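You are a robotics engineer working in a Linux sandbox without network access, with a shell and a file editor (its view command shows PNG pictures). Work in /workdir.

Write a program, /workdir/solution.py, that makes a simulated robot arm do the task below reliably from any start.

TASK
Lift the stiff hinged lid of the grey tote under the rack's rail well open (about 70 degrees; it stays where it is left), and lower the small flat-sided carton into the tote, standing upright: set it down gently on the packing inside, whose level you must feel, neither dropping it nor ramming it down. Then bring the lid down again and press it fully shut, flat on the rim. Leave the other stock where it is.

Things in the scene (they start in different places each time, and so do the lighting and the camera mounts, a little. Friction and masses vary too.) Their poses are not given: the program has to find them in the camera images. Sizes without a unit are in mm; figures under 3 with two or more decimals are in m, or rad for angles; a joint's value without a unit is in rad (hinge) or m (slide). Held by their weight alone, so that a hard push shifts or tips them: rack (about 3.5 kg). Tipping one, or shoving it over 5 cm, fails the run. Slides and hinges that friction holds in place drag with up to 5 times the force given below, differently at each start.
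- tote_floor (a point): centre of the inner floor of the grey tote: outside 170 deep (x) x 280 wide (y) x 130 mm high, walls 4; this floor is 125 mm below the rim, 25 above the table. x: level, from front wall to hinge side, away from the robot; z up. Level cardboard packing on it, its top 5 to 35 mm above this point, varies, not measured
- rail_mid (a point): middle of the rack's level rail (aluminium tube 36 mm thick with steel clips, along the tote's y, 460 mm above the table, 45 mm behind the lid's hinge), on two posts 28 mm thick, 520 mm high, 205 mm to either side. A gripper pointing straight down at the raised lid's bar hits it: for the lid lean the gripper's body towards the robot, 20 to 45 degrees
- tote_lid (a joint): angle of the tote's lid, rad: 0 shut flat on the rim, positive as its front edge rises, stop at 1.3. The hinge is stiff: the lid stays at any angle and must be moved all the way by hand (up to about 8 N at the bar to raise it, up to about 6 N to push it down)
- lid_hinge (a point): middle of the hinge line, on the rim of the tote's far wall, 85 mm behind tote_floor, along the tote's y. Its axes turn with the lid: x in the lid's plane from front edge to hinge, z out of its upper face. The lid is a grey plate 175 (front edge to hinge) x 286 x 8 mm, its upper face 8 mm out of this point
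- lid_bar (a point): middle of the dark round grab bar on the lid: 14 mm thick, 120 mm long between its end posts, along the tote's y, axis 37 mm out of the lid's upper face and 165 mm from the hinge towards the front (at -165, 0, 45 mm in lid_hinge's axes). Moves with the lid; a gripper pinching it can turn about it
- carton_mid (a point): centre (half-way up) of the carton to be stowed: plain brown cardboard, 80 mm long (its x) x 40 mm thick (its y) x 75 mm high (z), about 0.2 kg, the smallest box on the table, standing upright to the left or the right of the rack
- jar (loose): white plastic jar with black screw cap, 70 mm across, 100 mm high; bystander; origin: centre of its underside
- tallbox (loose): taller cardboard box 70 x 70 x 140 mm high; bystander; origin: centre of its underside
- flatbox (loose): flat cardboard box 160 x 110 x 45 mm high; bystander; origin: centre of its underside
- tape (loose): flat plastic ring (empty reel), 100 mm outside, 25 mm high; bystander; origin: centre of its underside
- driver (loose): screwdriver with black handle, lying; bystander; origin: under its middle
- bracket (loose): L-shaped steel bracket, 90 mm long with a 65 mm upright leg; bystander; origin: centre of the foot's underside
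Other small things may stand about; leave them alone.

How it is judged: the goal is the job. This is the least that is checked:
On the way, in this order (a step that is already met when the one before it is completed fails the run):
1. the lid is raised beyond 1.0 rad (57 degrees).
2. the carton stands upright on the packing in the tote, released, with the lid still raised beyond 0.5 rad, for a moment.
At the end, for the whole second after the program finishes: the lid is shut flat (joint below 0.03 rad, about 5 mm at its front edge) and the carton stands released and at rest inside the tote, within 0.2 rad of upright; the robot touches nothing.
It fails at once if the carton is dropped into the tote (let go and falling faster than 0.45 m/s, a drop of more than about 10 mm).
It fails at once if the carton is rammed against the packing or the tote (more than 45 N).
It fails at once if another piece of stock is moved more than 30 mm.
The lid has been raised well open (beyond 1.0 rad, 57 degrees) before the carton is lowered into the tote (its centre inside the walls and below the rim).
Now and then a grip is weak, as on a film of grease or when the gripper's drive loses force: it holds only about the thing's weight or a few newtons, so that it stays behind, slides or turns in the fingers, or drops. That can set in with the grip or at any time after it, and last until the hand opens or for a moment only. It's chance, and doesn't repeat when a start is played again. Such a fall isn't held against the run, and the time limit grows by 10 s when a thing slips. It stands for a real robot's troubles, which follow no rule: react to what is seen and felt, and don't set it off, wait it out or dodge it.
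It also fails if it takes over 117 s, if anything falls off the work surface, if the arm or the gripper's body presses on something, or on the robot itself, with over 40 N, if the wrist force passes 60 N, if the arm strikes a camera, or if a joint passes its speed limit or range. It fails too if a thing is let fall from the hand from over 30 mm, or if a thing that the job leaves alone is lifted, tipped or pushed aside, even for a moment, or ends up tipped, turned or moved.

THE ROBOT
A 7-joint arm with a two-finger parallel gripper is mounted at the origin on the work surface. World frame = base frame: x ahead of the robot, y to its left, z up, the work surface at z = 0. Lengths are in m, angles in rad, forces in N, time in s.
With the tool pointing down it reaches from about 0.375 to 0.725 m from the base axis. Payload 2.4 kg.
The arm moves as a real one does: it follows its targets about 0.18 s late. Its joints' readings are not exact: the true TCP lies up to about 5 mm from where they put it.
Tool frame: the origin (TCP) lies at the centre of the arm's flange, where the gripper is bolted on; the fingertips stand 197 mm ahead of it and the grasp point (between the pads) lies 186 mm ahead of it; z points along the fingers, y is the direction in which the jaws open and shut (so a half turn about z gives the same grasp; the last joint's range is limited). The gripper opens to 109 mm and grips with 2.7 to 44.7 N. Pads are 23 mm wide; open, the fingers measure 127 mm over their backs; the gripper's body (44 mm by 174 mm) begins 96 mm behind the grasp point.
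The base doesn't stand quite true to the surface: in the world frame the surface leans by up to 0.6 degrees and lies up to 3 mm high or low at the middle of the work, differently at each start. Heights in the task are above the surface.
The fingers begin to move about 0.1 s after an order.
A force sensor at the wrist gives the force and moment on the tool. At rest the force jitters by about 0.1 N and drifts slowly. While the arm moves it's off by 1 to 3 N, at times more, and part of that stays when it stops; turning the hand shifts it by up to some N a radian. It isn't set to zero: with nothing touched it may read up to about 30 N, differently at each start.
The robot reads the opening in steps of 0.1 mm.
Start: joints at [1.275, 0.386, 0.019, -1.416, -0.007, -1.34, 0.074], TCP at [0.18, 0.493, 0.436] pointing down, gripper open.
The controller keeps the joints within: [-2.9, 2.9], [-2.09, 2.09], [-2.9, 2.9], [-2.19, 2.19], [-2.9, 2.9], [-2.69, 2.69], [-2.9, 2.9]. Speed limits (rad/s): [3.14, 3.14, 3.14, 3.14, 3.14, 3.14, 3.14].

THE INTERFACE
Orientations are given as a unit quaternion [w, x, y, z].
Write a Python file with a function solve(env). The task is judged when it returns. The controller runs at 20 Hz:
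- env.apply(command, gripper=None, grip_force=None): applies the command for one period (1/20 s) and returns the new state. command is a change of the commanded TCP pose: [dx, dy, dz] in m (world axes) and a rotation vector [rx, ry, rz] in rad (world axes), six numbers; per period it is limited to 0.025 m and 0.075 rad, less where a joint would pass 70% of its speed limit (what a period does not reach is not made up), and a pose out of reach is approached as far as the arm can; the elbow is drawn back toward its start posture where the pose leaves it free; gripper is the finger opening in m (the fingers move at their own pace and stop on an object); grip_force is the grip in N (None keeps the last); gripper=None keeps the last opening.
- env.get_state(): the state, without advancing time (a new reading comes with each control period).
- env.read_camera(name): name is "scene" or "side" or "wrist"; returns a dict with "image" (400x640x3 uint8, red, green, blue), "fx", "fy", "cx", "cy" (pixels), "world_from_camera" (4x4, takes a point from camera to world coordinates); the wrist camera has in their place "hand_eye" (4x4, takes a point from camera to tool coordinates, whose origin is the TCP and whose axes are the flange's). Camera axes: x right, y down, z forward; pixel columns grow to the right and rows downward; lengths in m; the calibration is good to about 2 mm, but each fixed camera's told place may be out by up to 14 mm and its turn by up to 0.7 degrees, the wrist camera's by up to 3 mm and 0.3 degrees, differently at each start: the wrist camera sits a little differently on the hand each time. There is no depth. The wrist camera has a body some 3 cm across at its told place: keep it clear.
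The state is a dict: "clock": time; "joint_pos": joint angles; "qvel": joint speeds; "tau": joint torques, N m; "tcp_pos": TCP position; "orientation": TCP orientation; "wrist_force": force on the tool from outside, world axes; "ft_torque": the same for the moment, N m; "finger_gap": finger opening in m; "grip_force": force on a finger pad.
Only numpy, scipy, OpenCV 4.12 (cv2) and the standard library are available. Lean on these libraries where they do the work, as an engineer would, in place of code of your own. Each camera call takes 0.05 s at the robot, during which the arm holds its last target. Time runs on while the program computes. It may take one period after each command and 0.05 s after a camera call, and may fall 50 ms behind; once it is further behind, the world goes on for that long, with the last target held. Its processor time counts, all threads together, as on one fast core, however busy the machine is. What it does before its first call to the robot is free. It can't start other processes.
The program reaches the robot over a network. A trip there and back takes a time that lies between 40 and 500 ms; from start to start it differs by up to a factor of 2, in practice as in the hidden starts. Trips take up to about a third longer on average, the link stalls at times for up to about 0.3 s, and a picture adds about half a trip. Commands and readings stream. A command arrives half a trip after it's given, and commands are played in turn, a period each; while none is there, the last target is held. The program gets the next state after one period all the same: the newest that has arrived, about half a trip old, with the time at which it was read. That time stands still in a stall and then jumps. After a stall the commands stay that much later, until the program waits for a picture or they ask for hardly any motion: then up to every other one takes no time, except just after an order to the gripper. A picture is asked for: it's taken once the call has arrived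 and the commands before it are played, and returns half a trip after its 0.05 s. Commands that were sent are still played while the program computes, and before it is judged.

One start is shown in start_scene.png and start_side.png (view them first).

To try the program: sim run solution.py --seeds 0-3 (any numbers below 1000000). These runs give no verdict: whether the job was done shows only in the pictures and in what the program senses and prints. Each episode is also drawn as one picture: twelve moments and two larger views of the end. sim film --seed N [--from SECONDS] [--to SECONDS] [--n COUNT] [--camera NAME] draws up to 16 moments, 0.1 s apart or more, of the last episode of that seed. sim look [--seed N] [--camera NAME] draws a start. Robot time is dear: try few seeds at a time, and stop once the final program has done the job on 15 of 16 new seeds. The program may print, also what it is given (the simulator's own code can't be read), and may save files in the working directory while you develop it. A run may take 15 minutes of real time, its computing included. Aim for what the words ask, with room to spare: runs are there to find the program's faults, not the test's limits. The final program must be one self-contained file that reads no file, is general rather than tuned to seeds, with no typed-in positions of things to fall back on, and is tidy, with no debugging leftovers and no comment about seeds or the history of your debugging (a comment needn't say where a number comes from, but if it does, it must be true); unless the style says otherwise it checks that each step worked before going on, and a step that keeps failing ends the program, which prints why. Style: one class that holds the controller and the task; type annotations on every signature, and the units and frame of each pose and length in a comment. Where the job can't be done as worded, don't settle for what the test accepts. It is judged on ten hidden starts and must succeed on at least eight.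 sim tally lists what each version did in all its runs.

View /workdir/start_scene.png

View /workdir/start_side.png

```bash
cd /workdir; ls -la; sim --help; sim run --help; sim look --help; sim film --help; nproc; python3 -V; python3 -c "import matplotlib; print(matplotlib.__version__)"
```

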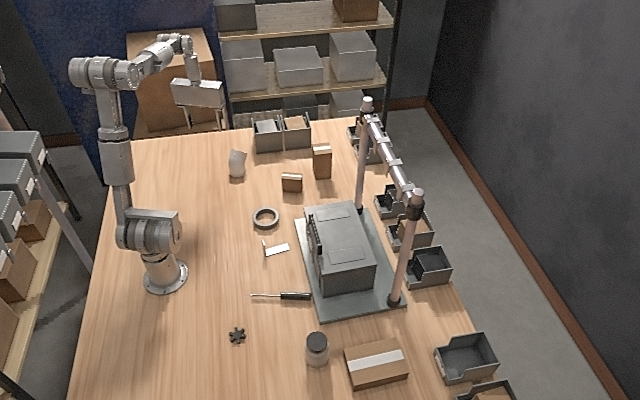

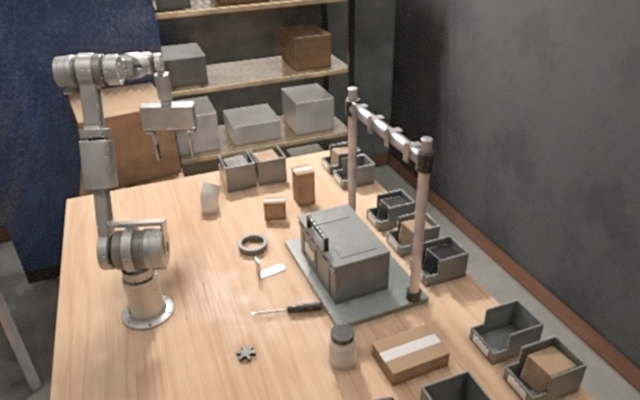

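```text
total 752
drwxr-xr-x  3 agent agent   4096 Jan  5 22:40 .
drwxr-xr-x 23 root  root    4096 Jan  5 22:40 ..
drwxr-xr-x  2 agent agent   4096 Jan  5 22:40 pics
-rw-r--r--  1 agent agent 403472 Jan  1  1970 start_scene.png
-rw-r--r--  1 agent agent 348301 Jan  1  1970 start_side.png
usage: sim [-h] {run,look,film,tally} ...

positional arguments:
  {run,look,film,tally}

options:
  -h, --help            show this help message and exit
usage: sim run [-h] [--seeds SEEDS] [--film] program

positional arguments:
  program

options:
  -h, --help     show this help message and exit
  --seeds SEEDS
  --film
usage: sim look [-h] [--seed SEED] [--camera CAMERA]

options:
  -h, --help       show this help message and exit
  --seed SEED
  --camera CAMERA
usage: sim film [-h] [--seed SEED] [--from START] [--to STOP] [--n N]
                [--camera CAMERA]

options:
  -h, --help       show this help message and exit
  --seed SEED
  --from START
  --to STOP
  --n N
  --camera CAMERA
4
Python 3.13.15
Traceback (most recent call last):
  File "<string>", line 1, in <module>
    import matplotlib; print(matplotlib.__version__)
    ^^^^^^^^^^^^^^^^^
ModuleNotFoundError: No module named 'matplotlib'
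```

```bash
cd /workdir; sim tally; for s in 1 2 3 4; do sim look --seed $s; done; sim look --seed 1 --camera wrist; ls pics; python3 -c "import cv2,scipy;print(cv2.__version__,scipy.__version__)"
```

```text
no runs yet
picture: /workdir/pics/look_1.png
picture: /workdir/pics/look_2.png
picture: /workdir/pics/look_3.png
picture: /workdir/pics/look_4.png
picture: /workdir/pics/look_5.png
look_1.png
look_2.png
look_3.png
look_4.png
look_5.png
4.12.0 1.16.1
```

View /workdir/pics/look_1.png

View /workdir/pics/look_2.png

View /workdir/pics/look_3.png

View /workdir/pics/look_4.png

View /workdir/pics/look_5.png

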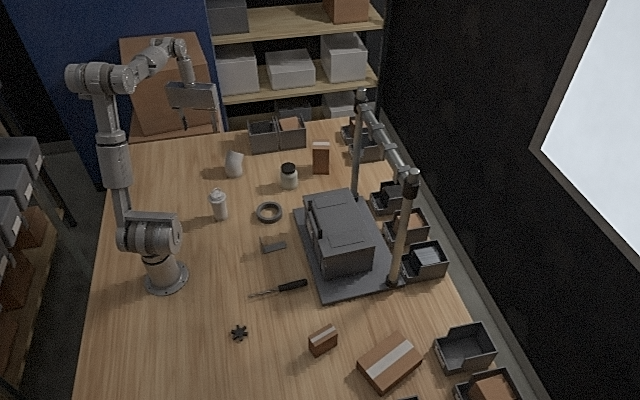

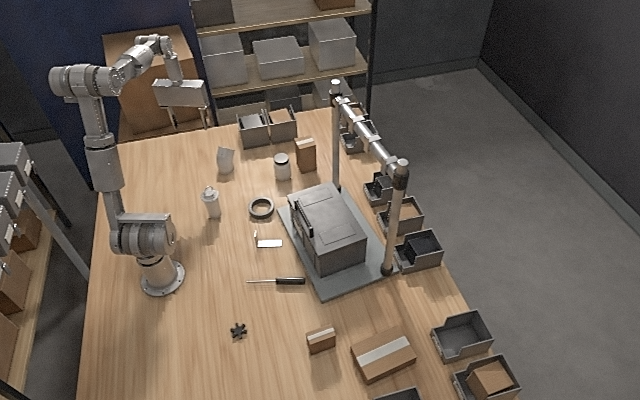

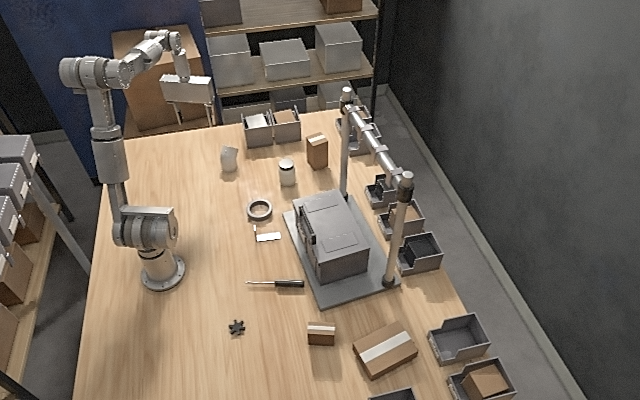

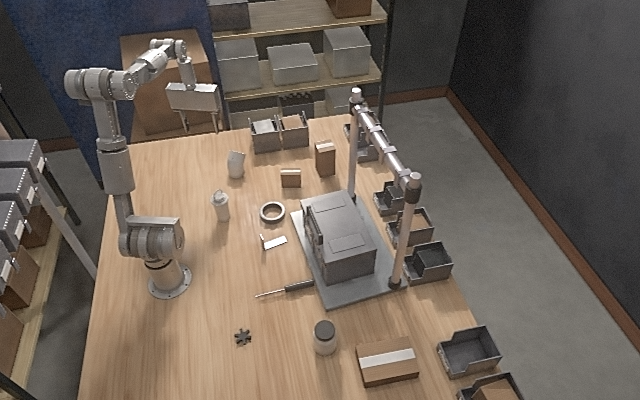

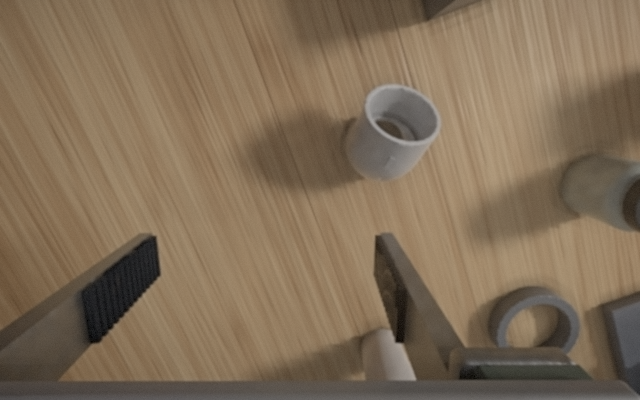

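```bash
cd /workdir; mkdir -p data; cat > probe0.py <<'E'
import numpy as np, pickle, time, os
def solve(env):
    np.set_printoptions(precision=4,suppress=True)
    s=env.get_state(); print(s)
    d={'state':s}
    for n in ('scene','side','wrist'):
        c=env.read_camera(n); d[n]=c
        print(n,{k:v for k,v in c.items() if k!='image'}, env.get_state()['clock'])
    print(os.getcwd())
    k=len([f for f in os.listdir('data') if f.startswith('p0_')])
    pickle.dump(d,open(f'data/p0_{k}.pkl','wb'))
E
time sim run probe0.py --seeds 1; ls data
```

```text
seed 1: ran (2.48 s)
  peaks (forces smoothed over 0.04 s; joint_speed as a share of its limit): {'wrist_N': 0.28, 'joint_speed': 0.0}
  printed:
    {'clock': 0.0, 'joint_pos': array([ 1.2773,  0.3857,  0.0218, -1.4164, -0.0048, -1.3417,  0.0729]), 'qvel': array([-0.005 , -0.0004,  0.0005,  0.0013,  0.0038, -0.0004, -0.0028]), 'tau': array([ -0.3043, -23.8757,  -1.0491,  10.4798,  -0.3693,   0.0063,
             0.0232]), 'tcp_pos': array([0.1779, 0.4938, 0.4357]), 'orientation': array([-0.0007,  0.818 ,  0.5752, -0.002 ]), 'wrist_force': array([  1.7592, -11.1062,  -5.0519]), 'ft_torque': array([-0.1217,  0.0341, -0.1311]), 'grip_force': 0.0, 'finger_gap': 0.108875}
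    scene {'fx': 437.44443859093246, 'fy': 437.44443859093246, 'cx': 322.8992638552775, 'cy': 198.36654644616792, 'world_from_camera': array([[ 0.9747, -0.159 ,  0.1569,  0.3351],
           [-0.2234, -0.6851,  0.6934, -0.9699],
           [-0.0028, -0.7109, -0.7033,  1.248 ],
           [ 0.    ,  0.    ,  0.    ,  1.    ]])} 0.2833
    side {'fx': 520.3870533046007, 'fy': 520.3870533046007, 'cx': 318.7023725934057, 'cy': 196.7377721034628, 'world_from_camera': array([[ 0.9304, -0.2132,  0.2981,  0.1138],
           [-0.3649, -0.4642,  0.8071, -1.2416],
           [-0.0337, -0.8597, -0.5097,  1.0334],
           [ 0.    ,  0.    ,  0.    ,  1.    ]])} 0.6667
    wrist {'fx': 372.77361853340153, 'fy': 372.77361853340153, 'cx': 318.32265553389095, 'cy': 197.66640645843844, 'hand_eye': array([[-0.0011, -0.9685, -0.2492,  0.0735],
           [ 1.    , -0.001 , -0.0004,  0.0254],
           [ 0.0002, -0.2492,  0.9685,  0.02  ],
           [ 0.    ,  0.    ,  0.    ,  1.    ]])} 1.0583
    /workdir
1 run
p0_0.pkl

real	0m3.155s
user	0m0.033s
sys	0m0.005s
```

```bash
cd /workdir; cat > t.py <<'E'
import pickle,numpy as np,cv2
d=pickle.load(open('data/p0_0.pkl','rb'));c=d['scene'];T=c['world_from_camera']
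def bp(u,v,z):
    r=T[:3,:3]@[(u-c['cx'])/c['fx'],(v-c['cy'])/c['fy'],1];return (T[:3,3]+r*(z-T[2,3])/r[2]).round(3)
for n,p in dict(l1=(303,197,.158),l2=(349,188,.158),l3=(375,246,.158),l4=(323,258,.158),carton=(322,334,.075),jar=(288,168,.1),p1=(361,92,.52),p2=(413,174,.52),b1=(293,209,.02),b2=(322,303,.02),b3=(406,285,.02)).items():print(n,bp(*p))
cv2.imwrite('pics/a.png',np.hstack([cv2.resize(d['scene']['image'][70:370,250:470,::-1],None,fx=3,fy=3,interpolation=cv2.INTER_CUBIC),cv2.resize(d['side']['image'][70:370,250:470,::-1],None,fx=3,fy=3,interpolation=cv2.INTER_CUBIC)]))
E
python3 t.py
```

View /workdir/pics/a.png

```text
l1 [0.511 0.127 0.158]
l2 [0.683 0.135 0.158]
l3 [ 0.692 -0.144  0.158]
l4 [ 0.52  -0.153  0.158]
carton [ 0.469 -0.359  0.075]
jar [0.493 0.362 0.1  ]
p1 [0.72  0.183 0.52 ]
p2 [ 0.737 -0.219  0.52 ]
b1 [0.482 0.21  0.02 ]
b2 [ 0.499 -0.225  0.02 ]
b3 [ 0.787 -0.221  0.02 ]
```

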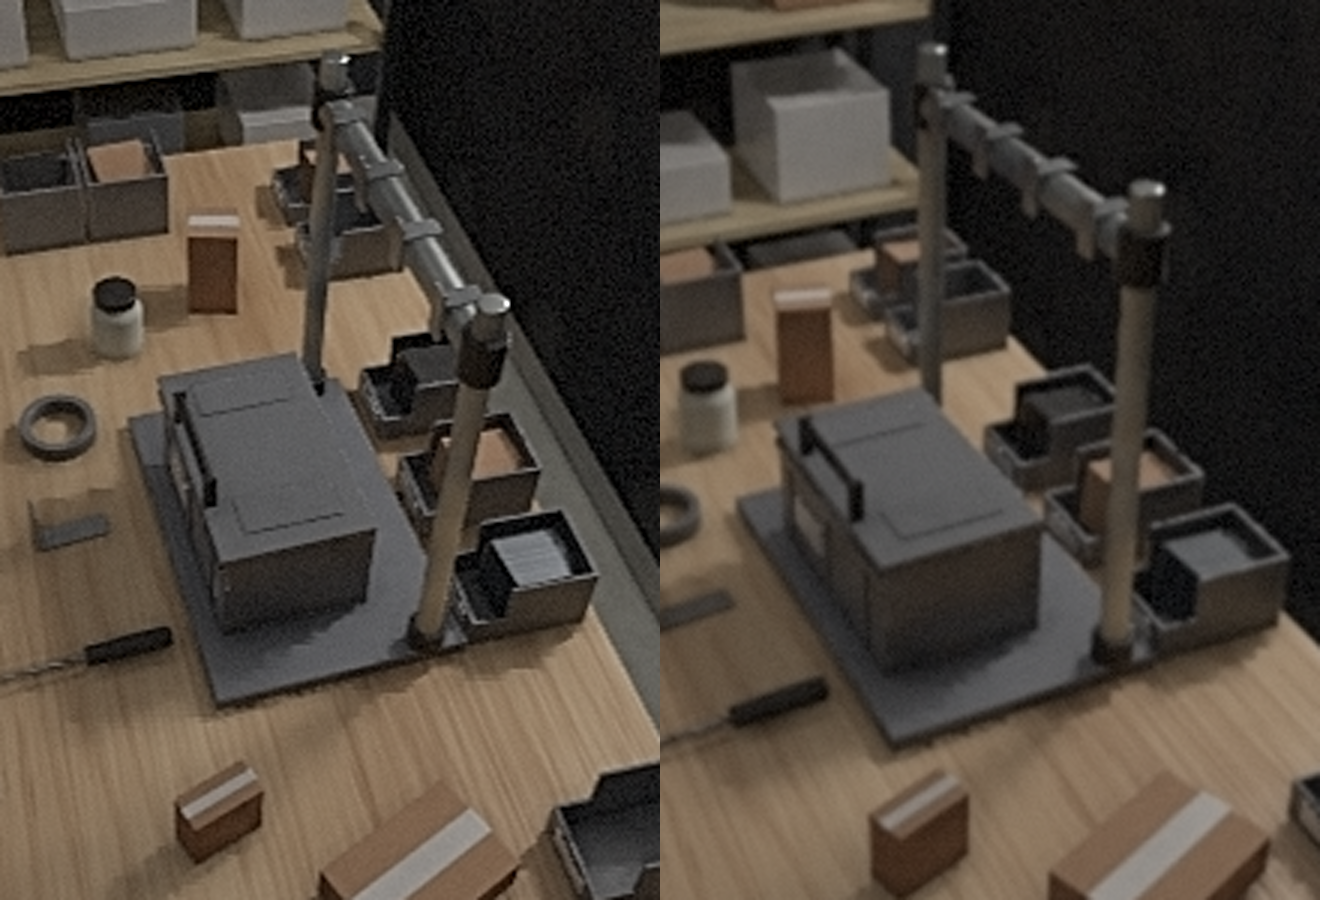

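```bash
cd /workdir; cat > probe1.py <<'E'
import numpy as np, pickle, os
from scipy.spatial.transform import Rotation as Ro
def rot(s): return Ro.from_quat(s['orientation'],scalar_first=True)
def O(yaw,lean,spin=0): return Ro.from_euler('z',yaw,degrees=True)*Ro.from_euler('y',-lean,degrees=True)*Ro.from_euler('x',180,degrees=True)*Ro.from_euler('z',spin,degrees=True)
def solve(env):
    np.set_printoptions(precision=3,suppress=True)
    s=env.get_state(); d={'log':[],'wrist':[]}
    for n in ('scene','side'): d[n]=env.read_camera(n)
    cur=[s['tcp_pos'].copy(),rot(s)]
    def go(p,R,g=None):
        p=np.array(p);p0,R0=cur; rv=(R*R0.inv()).as_rotvec()
        n=int(max(np.linalg.norm(p-p0)/.25,np.linalg.norm(rv)/.8,.4)*20); a0=0
        for i in range(1,n+15):
            t=min(1,i/n);a=t*t*(3-2*t)
            s=env.apply(np.r_[(p-p0)*(a-a0),rv*(a-a0)],gripper=g);a0=a;d['log'].append((p0+(p-p0)*a,s))
        cur[:]=p,R
        c=env.read_camera('wrist');s=env.get_state();d['wrist'].append((c,s))
        print(s['clock'],s['tcp_pos']-p,(rot(s)*R.inv()).as_rotvec(),s['joint_pos'],s['wrist_force'])
    go([.40,.36,.42],O(0,22))
    go([.42,0,.48],O(0,25))
    go([.38,0,.44],O(0,30,90),.04)
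    go([.38,0,.44],O(0,30,0))
    go([.38,0,.44],O(0,30,-90))
    go([.40,-.36,.42],O(0,22),.109)
    k=len([f for f in os.listdir('data') if f.startswith('p1_')])
    pickle.dump(d,open(f'data/p1_{k}.pkl','wb'))
E
sim run probe1.py --seeds 0;sim run probe1.py --seeds 1; cat > t.py <<'E'
import pickle,numpy as np,cv2
for k in (0,1):
    d=pickle.load(open(f'data/p1_{k}.pkl','rb'));I=[c['image'][...,::-1] for c,s in d['wrist']]
    cv2.imwrite(f'pics/a{k}.png',np.vstack([np.hstack(I[i:i+2]) for i in (0,2,4)]))
E
python3 t.py
```

View /workdir/pics/a0.png

View /workdir/pics/a1.png

```text
seed 0: ran (19.17 s)
  peaks (forces smoothed over 0.04 s; joint_speed as a share of its limit): {'wrist_N': 1.39, 'joint_speed': 0.41}
  printed:
    3.1833 [ 0.     0.001 -0.   ] [-0.003  0.001  0.002] [ 1.087  0.419 -0.314 -1.519 -0.184 -0.965  0.899] [ 12.937   4.324 -16.728]
    5.675 [ 0.001 -0.001  0.001] [-0.002 -0.    -0.002] [ 0.42   0.083 -0.342 -1.738 -0.014 -0.891  0.093] [ 12.968   4.492 -15.792]
    8.6833 [ 0.001 -0.001  0.   ] [0.002 0.003 0.   ] [ 0.368 -0.016 -0.246 -1.971 -0.1   -0.671  1.754] [  5.988  -5.733 -18.916]
    11.725 [ 0.001 -0.001  0.   ] [-0.003  0.001 -0.002] [ 0.342 -0.02  -0.219 -1.976 -0.11  -0.669  0.191] [ 12.179   4.471 -15.341]
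    14.7167 [ 0.001 -0.001  0.   ] [-0.001 -0.003 -0.001] [ 0.332 -0.022 -0.21  -1.979 -0.108 -0.664 -1.382] [  3.493  11.759 -20.167]
    17.775 [ 0.002 -0.     0.   ] [-0.003  0.001  0.   ] [-0.563  0.403 -0.251 -1.465  0.423 -1.041 -0.954] [ 12.649   4.776 -16.542]
seed 0 drawn, picture: /workdir/pics/film_2_0.png
1 run
seed 1: ran (19.51 s)
  peaks (forces smoothed over 0.04 s; joint_speed as a share of its limit): {'wrist_N': 1.29, 'joint_speed': 0.41}
  printed:
    3.325 [0.002 0.    0.   ] [-0.001 -0.003 -0.005] [ 1.084  0.421 -0.315 -1.517 -0.186 -0.962  0.904] [ -6.763 -10.972  -6.613]
    5.8833 [ 0.003 -0.001  0.001] [-0.    -0.004 -0.006] [ 0.417  0.085 -0.34  -1.737 -0.014 -0.887  0.097] [ -7.064 -11.088  -6.969]
    8.9333 [ 0.003 -0.001  0.   ] [ 0.001  0.003 -0.006] [ 0.37  -0.012 -0.248 -1.968 -0.105 -0.671  1.764] [-8.709 -2.908 -8.111]
    12.0 [ 0.003 -0.001  0.   ] [-0.    -0.002 -0.006] [ 0.339 -0.018 -0.217 -1.975 -0.11  -0.664  0.196] [ -6.771 -11.609  -7.52 ]
    15.0417 [ 0.003 -0.001  0.   ] [ 0.005 -0.004 -0.004] [ 0.324 -0.02  -0.204 -1.976 -0.099 -0.663 -1.386] [ 0.09  -9.403 -3.17 ]
    18.0917 [ 0.003 -0.001  0.   ] [-0.001 -0.002 -0.006] [-0.567  0.404 -0.247 -1.464  0.424 -1.038 -0.947] [ -6.491 -11.176  -6.463]
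seed 1 drawn, picture: /workdir/pics/film_3_1.png
1 run
```

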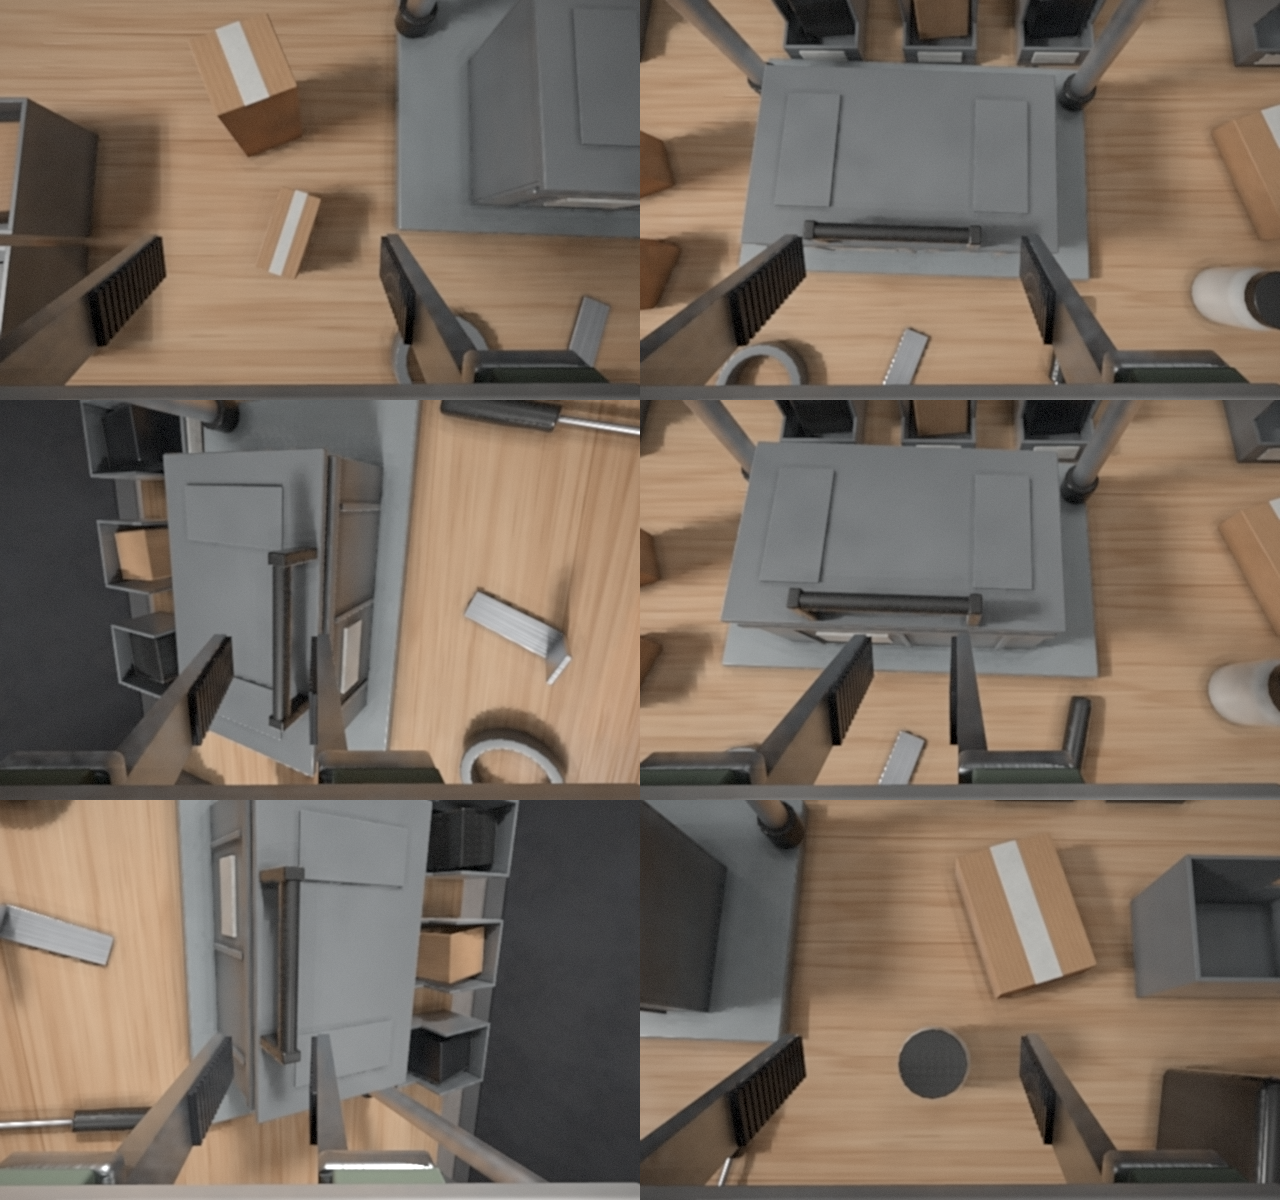

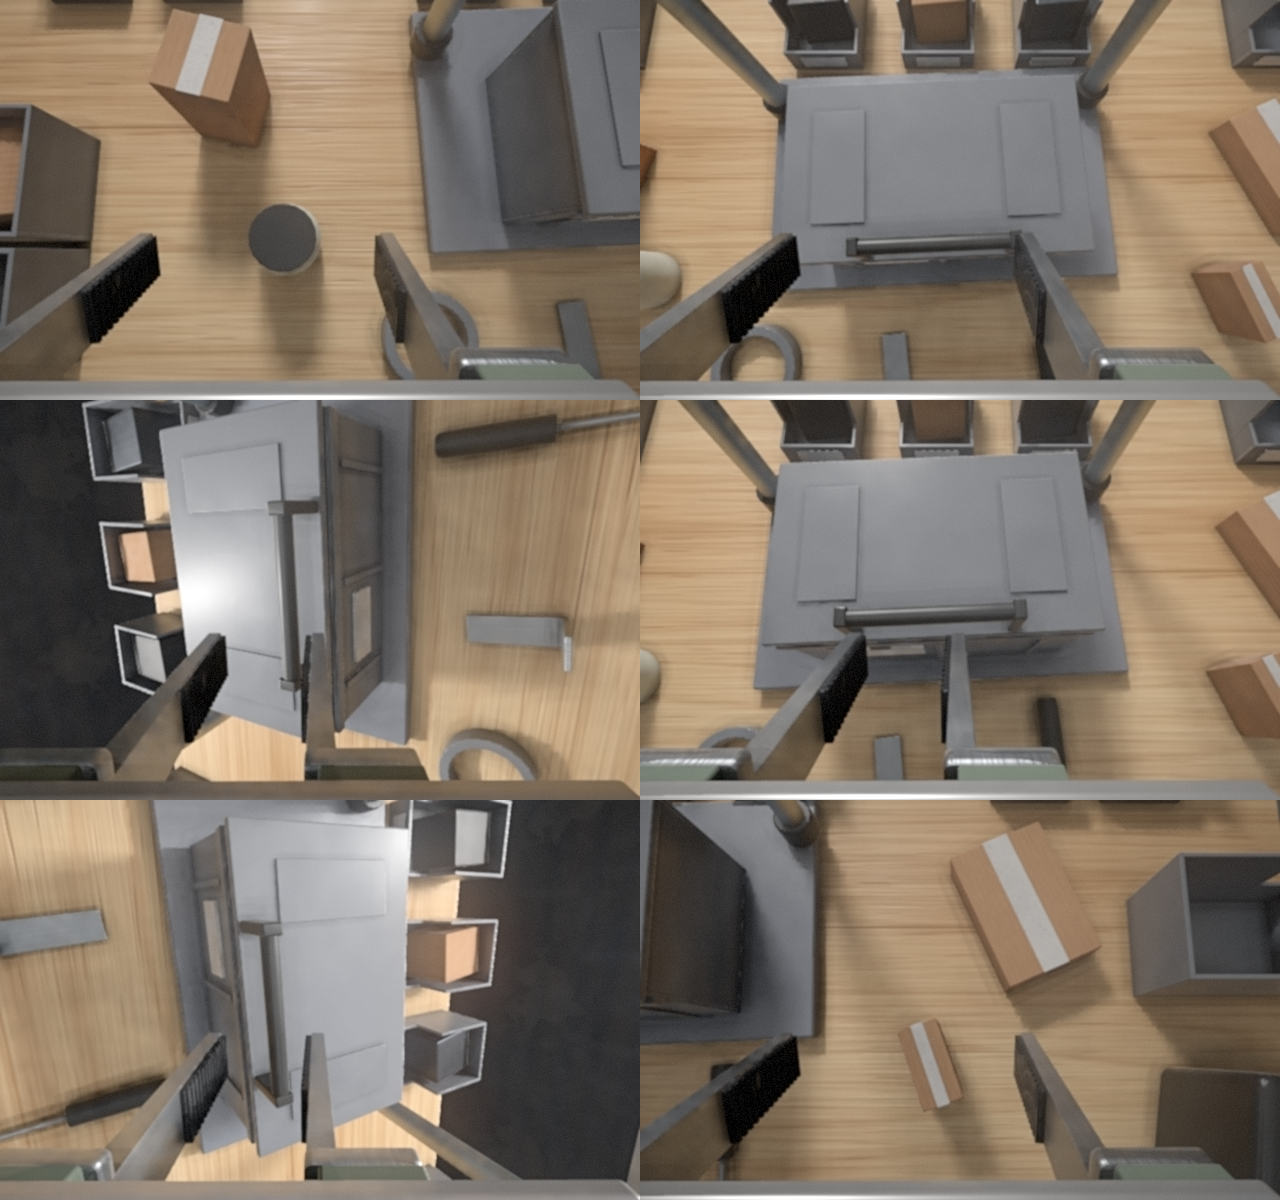

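```bash
cd /workdir; cat > fk.py <<'E'
import pickle,numpy as np,itertools
from scipy.spatial.transform import Rotation as Ro
from scipy.optimize import least_squares
np.set_printoptions(precision=4,suppress=True,linewidth=170)
def fk(q,P,sg):
    q=np.atleast_2d(q);R=Ro.identity(len(q));p=np.zeros((len(q),3));J=[]
    for i in range(7):
        p=p+R.apply(P[i]);J.append(p);R=R*Ro.from_euler('zy'[i%2],sg[i]*q[:,i])
    return p+R.apply(P[7]),R,J
if __name__=='__main__':
  d=pickle.load(open('data/p1_0.pkl','rb'));S=[s for _,s in d['log']]
  q=np.array([s['joint_pos'] for s in S]);p=np.array([s['tcp_pos'] for s in S]);R=Ro.from_quat([s['orientation'] for s in S],scalar_first=True)
  res=[]
  for sg in itertools.product((1,-1),repeat=7):
    _,r,_=fk(q,np.zeros((8,3)),sg);D=r.inv()*R;res.append(((D*D.mean().inv()).magnitude().mean(),sg,D.mean().as_rotvec()))
  res.sort(key=lambda x:x[0]);print(res[:3])
  sg=[r[1] for r in res[:2] if r[1][1]==1][0]
  f=lambda x:np.r_[(fk(q,x.reshape(8,3),sg)[0]-p).ravel(),1e-4*x]
  r=least_squares(f,np.zeros(24));print(r.x.reshape(8,3),np.abs(r.fun).max())
  pickle.dump((r.x.reshape(8,3),sg),open('data/fk.pkl','wb'))
  for k in (0,1):
    d=pickle.load(open(f'data/p1_{k}.pkl','rb'))
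    for i,(c,s) in enumerate(d['log'][:150]):
        if i%4==0 or (k==0 and 30<i<50):print(i,s['clock'],c,s['tcp_pos']-c,Ro.from_quat(s['orientation'],scalar_first=True).inv().apply(s['wrist_force']).round(2),s['finger_gap'])
E
python3 fk.py
```

View /workdir/pics/film_2_0.png

```text
[(np.float64(7.119512983728251e-16), (1, 1, 1, -1, 1, -1, 1), array([0.    , 0.    , 3.1416])), (np.float64(0.2217654297373024), (1, 1, 1, -1, -1, -1, 1), array([-0.1507, -0.0611,  3.0687])), (np.float64(0.24885577457110922), (1, 1, -1, -1, 1, -1, 1), array([ 0.0323,  0.2694, -2.6766]))]
[[ 0.     -0.      0.1129]
 [ 0.      0.0318  0.1129]
 [-0.      0.0318  0.2338]
 [ 0.     -0.0316  0.2338]
 [-0.     -0.0316  0.178 ]
 [ 0.     -0.018   0.178 ]
 [-0.     -0.018   0.0706]
 [ 0.      0.      0.0706]] 2.338249946748352e-05
0 0.6333 [0.18   0.4934 0.4356] [-0.0007  0.0004  0.0001] [12.99  1.7  19.74] 0.108875
4 0.8333 [0.1947 0.4845 0.4346] [-0.0154  0.0093  0.0011] [12.95  1.76 19.5 ] 0.108875
8 1.0333 [0.2243 0.4665 0.4325] [-0.0429  0.0262  0.0041] [13.58  0.78 18.96] 0.108875
12 1.2333 [0.2632 0.443  0.4297] [-0.0623  0.0376  0.0052] [12.99  0.15 20.2 ] 0.108875
16 1.4333 [0.3056 0.4172 0.4267] [-0.0741  0.0452  0.0061] [11.53  0.06 20.48] 0.108875
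20 1.6333 [0.3459 0.3928 0.4238] [-0.0759  0.0464  0.0063] [11.49 -1.93 19.12] 0.108875
24 1.8333 [0.3784 0.3731 0.4215] [-0.0667  0.0401  0.0076] [ 9.74 -3.47 20.35] 0.108875
28 2.0333 [0.3974 0.3616 0.4202] [-0.0465  0.0276  0.0062] [ 9.63 -4.22 20.33] 0.108875
31 2.1833 [0.4  0.36 0.42] [-0.0244  0.0122  0.0035] [ 6.01 -4.38 20.33] 0.108875
32 2.2333 [0.4  0.36 0.42] [-0.0182  0.0083  0.0028] [ 6.88 -4.86 19.89] 0.108875
33 2.2833 [0.4  0.36 0.42] [-0.0128  0.0049  0.0023] [ 7.53 -5.18 20.01] 0.108875
34 2.3333 [0.4  0.36 0.42] [-0.0083  0.0021  0.002 ] [ 6.97 -5.48 20.26] 0.108875
35 2.3833 [0.4  0.36 0.42] [-0.0048 -0.0001  0.0018] [ 5.64 -3.77 20.51] 0.108875
36 2.425 [0.4  0.36 0.42] [-0.0027 -0.0012  0.0016] [ 6.12 -4.41 20.48] 0.108875
37 2.4833 [0.4  0.36 0.42] [-0.0008 -0.0019  0.0014] [ 5.57 -4.52 20.14] 0.108875
38 2.5333 [0.4  0.36 0.42] [ 0.0003 -0.0025  0.0013] [ 5.26 -4.17 19.43] 0.108875
39 2.5833 [0.4  0.36 0.42] [ 0.0009 -0.0025  0.0011] [ 6.05 -4.48 20.03] 0.108875
40 2.6333 [0.4  0.36 0.42] [ 0.0011 -0.0021  0.001 ] [ 5.79 -4.64 19.83] 0.108875
41 2.675 [0.4  0.36 0.42] [ 0.0011 -0.0017  0.0008] [ 5.86 -4.72 20.2 ] 0.108875
42 2.725 [0.4  0.36 0.42] [ 0.0012 -0.0012  0.0006] [ 5.63 -4.71 20.55] 0.108875
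43 2.7833 [0.4  0.36 0.42] [ 0.0013 -0.0007  0.0003] [ 5.96 -4.58 20.72] 0.108875
44 2.825 [0.4  0.36 0.42] [ 0.0013 -0.0003  0.0001] [ 5.69 -4.6  19.97] 0.108875
45 3.2333 [0.4001 0.3587 0.4202] [ 0.0003  0.0018 -0.0002] [ 5.84 -4.21 20.37] 0.108875
46 3.2833 [0.4003 0.3551 0.4208] [ 0.0003  0.0051 -0.0007] [ 5.82 -4.42 19.89] 0.108875
47 3.3333 [0.4006 0.3492 0.4218] [ 0.0001  0.0107 -0.0016] [ 5.84 -4.49 20.08] 0.108875
48 3.3833 [0.401  0.3413 0.4231] [-0.0002  0.0184 -0.0029] [ 5.63 -4.46 20.12] 0.108875
49 3.425 [0.4016 0.3316 0.4247] [-0.0007  0.028  -0.0045] [ 5.76 -4.44 19.9 ] 0.108875
52 3.5833 [0.4037 0.2929 0.4312] [-0.0027  0.0632 -0.0107] [ 5.63 -5.01 20.05] 0.108875
56 3.775 [0.4074 0.2261 0.4423] [-0.0052  0.1062 -0.0177] [ 5.91 -4.73 19.62] 0.108875
60 3.975 [0.4115 0.1522 0.4546] [-0.0057  0.1291 -0.0209] [ 5.15 -4.71 19.95] 0.108875
64 4.1833 [0.4154 0.0825 0.4663] [-0.0049  0.1282 -0.0204] [ 5.84 -2.9  20.  ] 0.108875
68 4.3833 [0.4184 0.0284 0.4753] [-0.0038  0.1093 -0.0173] [ 3.44 -5.63 19.34] 0.108875
72 4.575 [0.4199 0.0013 0.4798] [-0.002   0.0719 -0.0118] [ 4.99 -4.32 20.19] 0.108875
76 4.7833 [0.42 0.   0.48] [-0.0009  0.0221 -0.0051] [ 4.4  -3.56 19.82] 0.108875
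80 4.9833 [0.42 0.   0.48] [-0.0005 -0.0012 -0.0012] [ 5.29 -4.07 19.77] 0.108875
84 5.1833 [0.42 0.   0.48] [ 0.0007  0.001  -0.0003] [ 4.47 -3.66 20.02] 0.108875
88 5.725 [0.4199 0.     0.4799] [ 0.0014 -0.0006  0.0007] [ 4.97 -4.31 19.72] 0.108875
92 5.925 [0.4182 0.     0.4782] [ 0.003  -0.0008  0.0022] [ 5.05 -4.63 19.76] 0.108875
96 6.125 [0.4146 0.     0.4746] [ 0.006  -0.0008  0.0051] [ 4.7  -4.77 19.82] 0.090625
100 6.3167 [0.4096 0.     0.4696] [ 0.0089 -0.0008  0.0081] [ 4.21 -3.64 19.03] 0.062625
104 6.525 [0.4038 0.     0.4638] [ 0.0108 -0.0009  0.01  ] [ 3.61 -2.3  19.63] 0.040875
108 6.7167 [0.3977 0.     0.4577] [ 0.012  -0.001   0.0113] [ 4.61 -2.01 19.3 ] 0.04
112 6.925 [0.3918 0.     0.4518] [ 0.0119 -0.0016  0.0112] [ 2.88 -0.78 18.54] 0.04
116 7.125 [0.3865 0.     0.4465] [ 0.011  -0.0019  0.0103] [ 3.36  0.48 18.49] 0.04
120 7.325 [0.3825 0.     0.4425] [ 0.0092 -0.0013  0.0086] [ 4.11  1.37 19.83] 0.04
124 7.525 [0.3803 0.     0.4403] [ 0.0065 -0.0009  0.0058] [ 4.29  2.82 19.66] 0.04
128 7.725 [0.38 0.   0.44] [ 0.0031 -0.0009  0.0025] [ 4.87  4.35 19.59] 0.04
132 7.925 [0.38 0.   0.44] [ 0.0013 -0.001   0.0007] [ 5.11  3.81 19.05] 0.04
136 8.1167 [0.38 0.   0.44] [ 0.0009 -0.0017  0.0003] [ 5.46  4.06 19.2 ] 0.04
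140 8.325 [0.38 0.   0.44] [ 0.0009 -0.002   0.0002] [ 6.29  3.97 19.09] 0.04
144 8.8833 [0.38 0.   0.44] [ 0.0011 -0.0007  0.0002] [ 5.79  4.2  19.41] 0.04
148 9.0833 [0.38 0.   0.44] [ 0.0011 -0.0008  0.0002] [ 6.    4.44 18.91] 0.04
0 0.725 [0.1786 0.4934 0.4356] [-0.0008  0.0004  0.0001] [-9.8   5.19  5.48] 0.108875
4 0.925 [0.1934 0.4844 0.4346] [-0.0155  0.0093  0.0011] [-9.64  5.04  5.06] 0.108875
8 1.1167 [0.2232 0.4665 0.4325] [-0.0433  0.0268  0.0039] [-10.01   4.54   5.13] 0.108875
12 1.325 [0.2623 0.4429 0.4297] [-0.0651  0.0402  0.0055] [-9.55  5.54  4.35] 0.108875
16 1.5167 [0.305  0.4172 0.4267] [-0.0795  0.0492  0.0065] [-10.7    6.69   4.2 ] 0.108875
20 1.725 [0.3456 0.3928 0.4238] [-0.0813  0.0505  0.0067] [-11.36   6.64   4.4 ] 0.108875
24 1.925 [0.3783 0.3731 0.4215] [-0.0724  0.0444  0.0081] [-9.14  9.49  3.67] 0.108875
28 2.125 [0.3973 0.3616 0.4202] [-0.0516  0.0317  0.0067] [-9.53  8.17  3.53] 0.108875
32 2.325 [0.4  0.36 0.42] [-0.0214  0.0116  0.0031] [-8.32 10.71  3.53] 0.108875
36 2.525 [0.4  0.36 0.42] [-0.0022 -0.0006  0.0018] [-8.33 10.75  3.09] 0.108875
40 2.725 [0.4  0.36 0.42] [ 0.0025 -0.0023  0.0011] [-8.62 11.55  3.84] 0.108875
44 2.9167 [0.4  0.36 0.42] [ 0.0023 -0.0001  0.0003] [-8.85 11.2   3.61] 0.108875
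48 3.5333 [0.401  0.3413 0.4231] [ 0.0016  0.0181 -0.0029] [-8.81 10.95  3.55] 0.108875
52 3.725 [0.4037 0.2929 0.4312] [-0.0013  0.0653 -0.0109] [-8.51 10.35  4.32] 0.108875
56 3.925 [0.4074 0.2261 0.4423] [-0.0041  0.1136 -0.019 ] [-10.11  10.51   4.54] 0.108875
60 4.1333 [0.4115 0.1522 0.4546] [-0.005   0.1392 -0.0227] [-8.43 10.18  3.6 ] 0.108875
64 4.325 [0.4154 0.0825 0.4663] [-0.0046  0.1461 -0.0234] [-8.43 11.11  3.65] 0.108875
68 4.525 [0.4184 0.0284 0.4753] [-0.0033  0.1275 -0.0202] [-6.65 10.53  3.8 ] 0.108875
72 4.7333 [0.4199 0.0013 0.4798] [-0.0009  0.0818 -0.013 ] [-7.58 11.06  2.47] 0.108875
76 4.9167 [0.42 0.   0.48] [ 0.0001  0.0311 -0.0067] [-9.46 11.36  3.73] 0.108875
80 5.125 [0.42 0.   0.48] [ 0.0006 -0.0003 -0.0016] [-8.54 12.28  3.1 ] 0.108875
84 5.3333 [0.42 0.   0.48] [ 0.0021  0.001  -0.0004] [-9.54 10.97  3.28] 0.108875
88 5.9333 [0.4199 0.     0.4799] [ 0.0028 -0.0006  0.0007] [-9.17 11.21  3.39] 0.108875
92 6.1333 [0.4182 0.     0.4782] [ 0.0044 -0.0007  0.0022] [-9.01 10.97  3.31] 0.108875
96 6.3333 [0.4146 0.     0.4746] [ 0.0076 -0.0007  0.0054] [-9.62 10.88  3.4 ] 0.097625
100 6.5417 [0.4096 0.     0.4696] [ 0.0108 -0.0007  0.0086] [-8.62 11.14  3.31] 0.0675
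104 6.7417 [0.4038 0.     0.4638] [ 0.0131 -0.0008  0.0109] [-7.13 13.06  2.67] 0.042
108 6.9417 [0.3977 0.     0.4577] [ 0.0144 -0.001   0.0122] [-6.6  12.57  2.73] 0.04
112 7.1333 [0.3918 0.     0.4518] [ 0.0148 -0.0018  0.0127] [-5.13 12.77  2.09] 0.04
116 7.3333 [0.3865 0.     0.4465] [ 0.014  -0.0019  0.0118] [-2.38 14.08  2.43] 0.04
120 7.5417 [0.3825 0.     0.4425] [ 0.0118 -0.0017  0.0097] [-0.56 13.91  2.32] 0.04
124 7.7333 [0.3803 0.     0.4403] [ 0.0091 -0.001   0.007 ] [ 1.51 12.66  1.82] 0.04
128 7.9417 [0.38 0.   0.44] [ 0.0052 -0.001   0.0031] [ 2.59 11.18  2.36] 0.04
132 8.1417 [0.38 0.   0.44] [ 0.0027 -0.0027  0.0009] [ 2.78 11.18  2.65] 0.04
136 8.3333 [0.38 0.   0.44] [ 0.0024 -0.0032  0.0003] [ 2.99 11.45  2.76] 0.04
140 8.5417 [0.38 0.   0.44] [ 0.0025 -0.0015  0.0002] [ 2.73 11.61  2.89] 0.04
144 9.1417 [0.38 0.   0.44] [ 0.0025 -0.0007  0.0002] [ 2.75 11.32  2.75] 0.04
148 9.3417 [0.38 0.   0.44] [ 0.0025 -0.0007  0.0002] [ 3.01 11.67  2.61] 0.04
```

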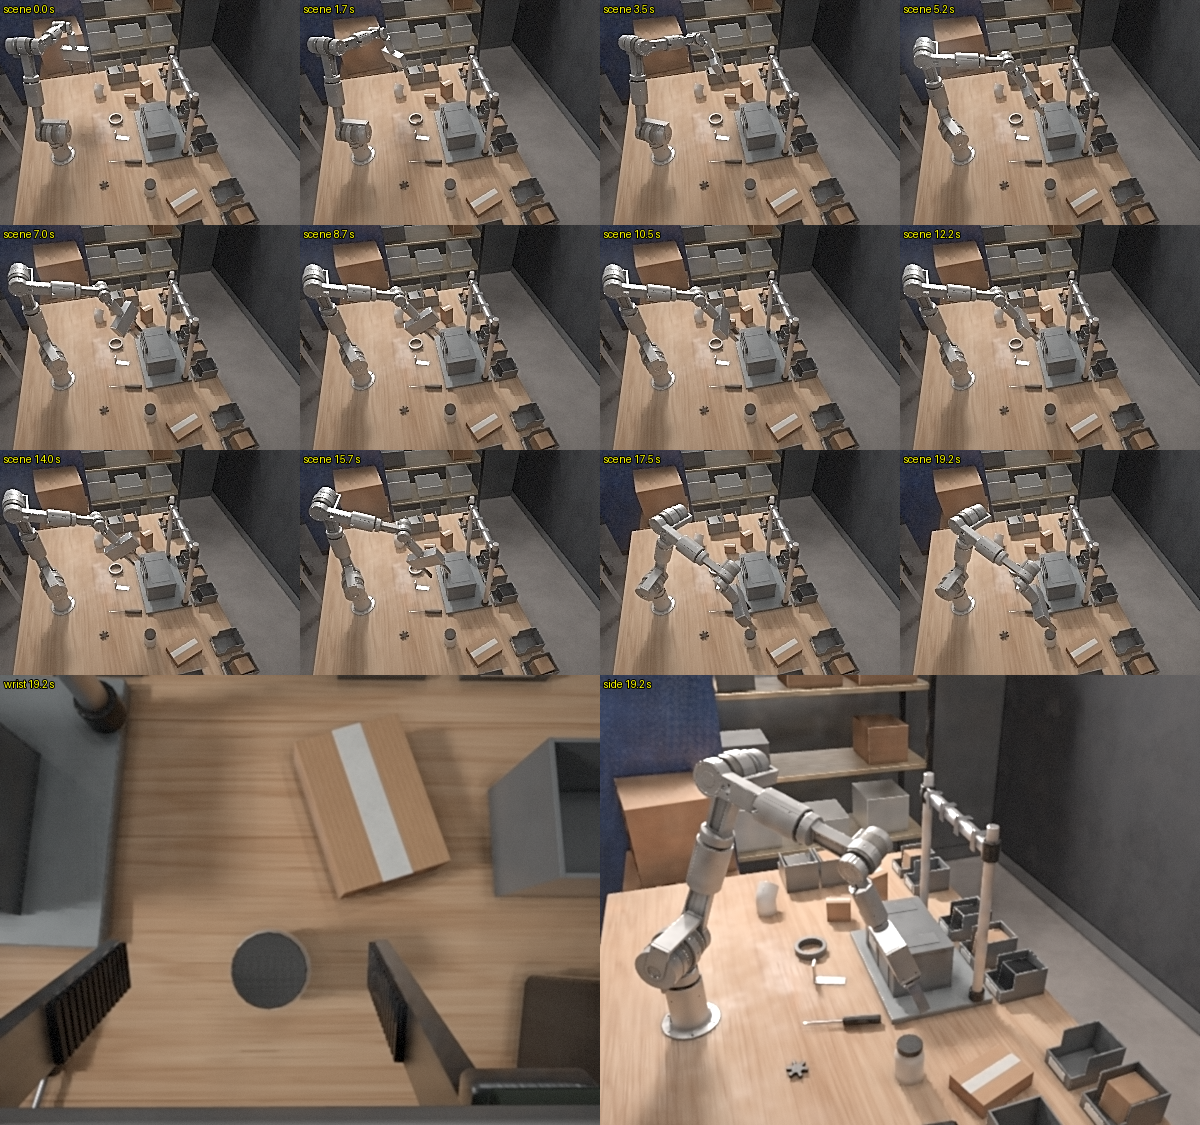

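```bash
cd /workdir; cat > t.py <<'E'
import pickle,numpy as np,cv2
from scipy.spatial.transform import Rotation as Ro
def P(c,s):
    T=np.eye(4);T[:3,:3]=Ro.from_quat(s['orientation'],scalar_first=True).as_matrix();T[:3,3]=s['tcp_pos']
    return np.array([[c['fx'],0,c['cx']],[0,c['fy'],c['cy']],[0,0,1]])@np.linalg.inv(T@c['hand_eye'])[:3]
def top(c,s,x0,y0,z,res,w,h):
    H=P(c,s)@np.array([[0,-res,x0],[-res,0,y0],[0,0,z],[0,0,1]])
    return cv2.warpPerspective(c['image'][...,::-1],H,(w,h),flags=cv2.WARP_INVERSE_MAP|cv2.INTER_CUBIC)
rows=[]
for k in (0,1):
    W=pickle.load(open(f'data/p1_{k}.pkl','rb'))['wrist']
    rows.append(np.hstack([top(*W[3],.85,.3,.02,.001,600,420),top(*W[0],.85,.3,.02,.001,200,420),top(*W[5],.85,-.1,.02,.001,200,420),top(*W[[0,5][k]],[.535,.525][k],[.42,-.31][k],.075,.00025,400,420)]))
cv2.imwrite('pics/a.png',np.vstack(rows))
E
python3 t.py
```

View /workdir/pics/a.png

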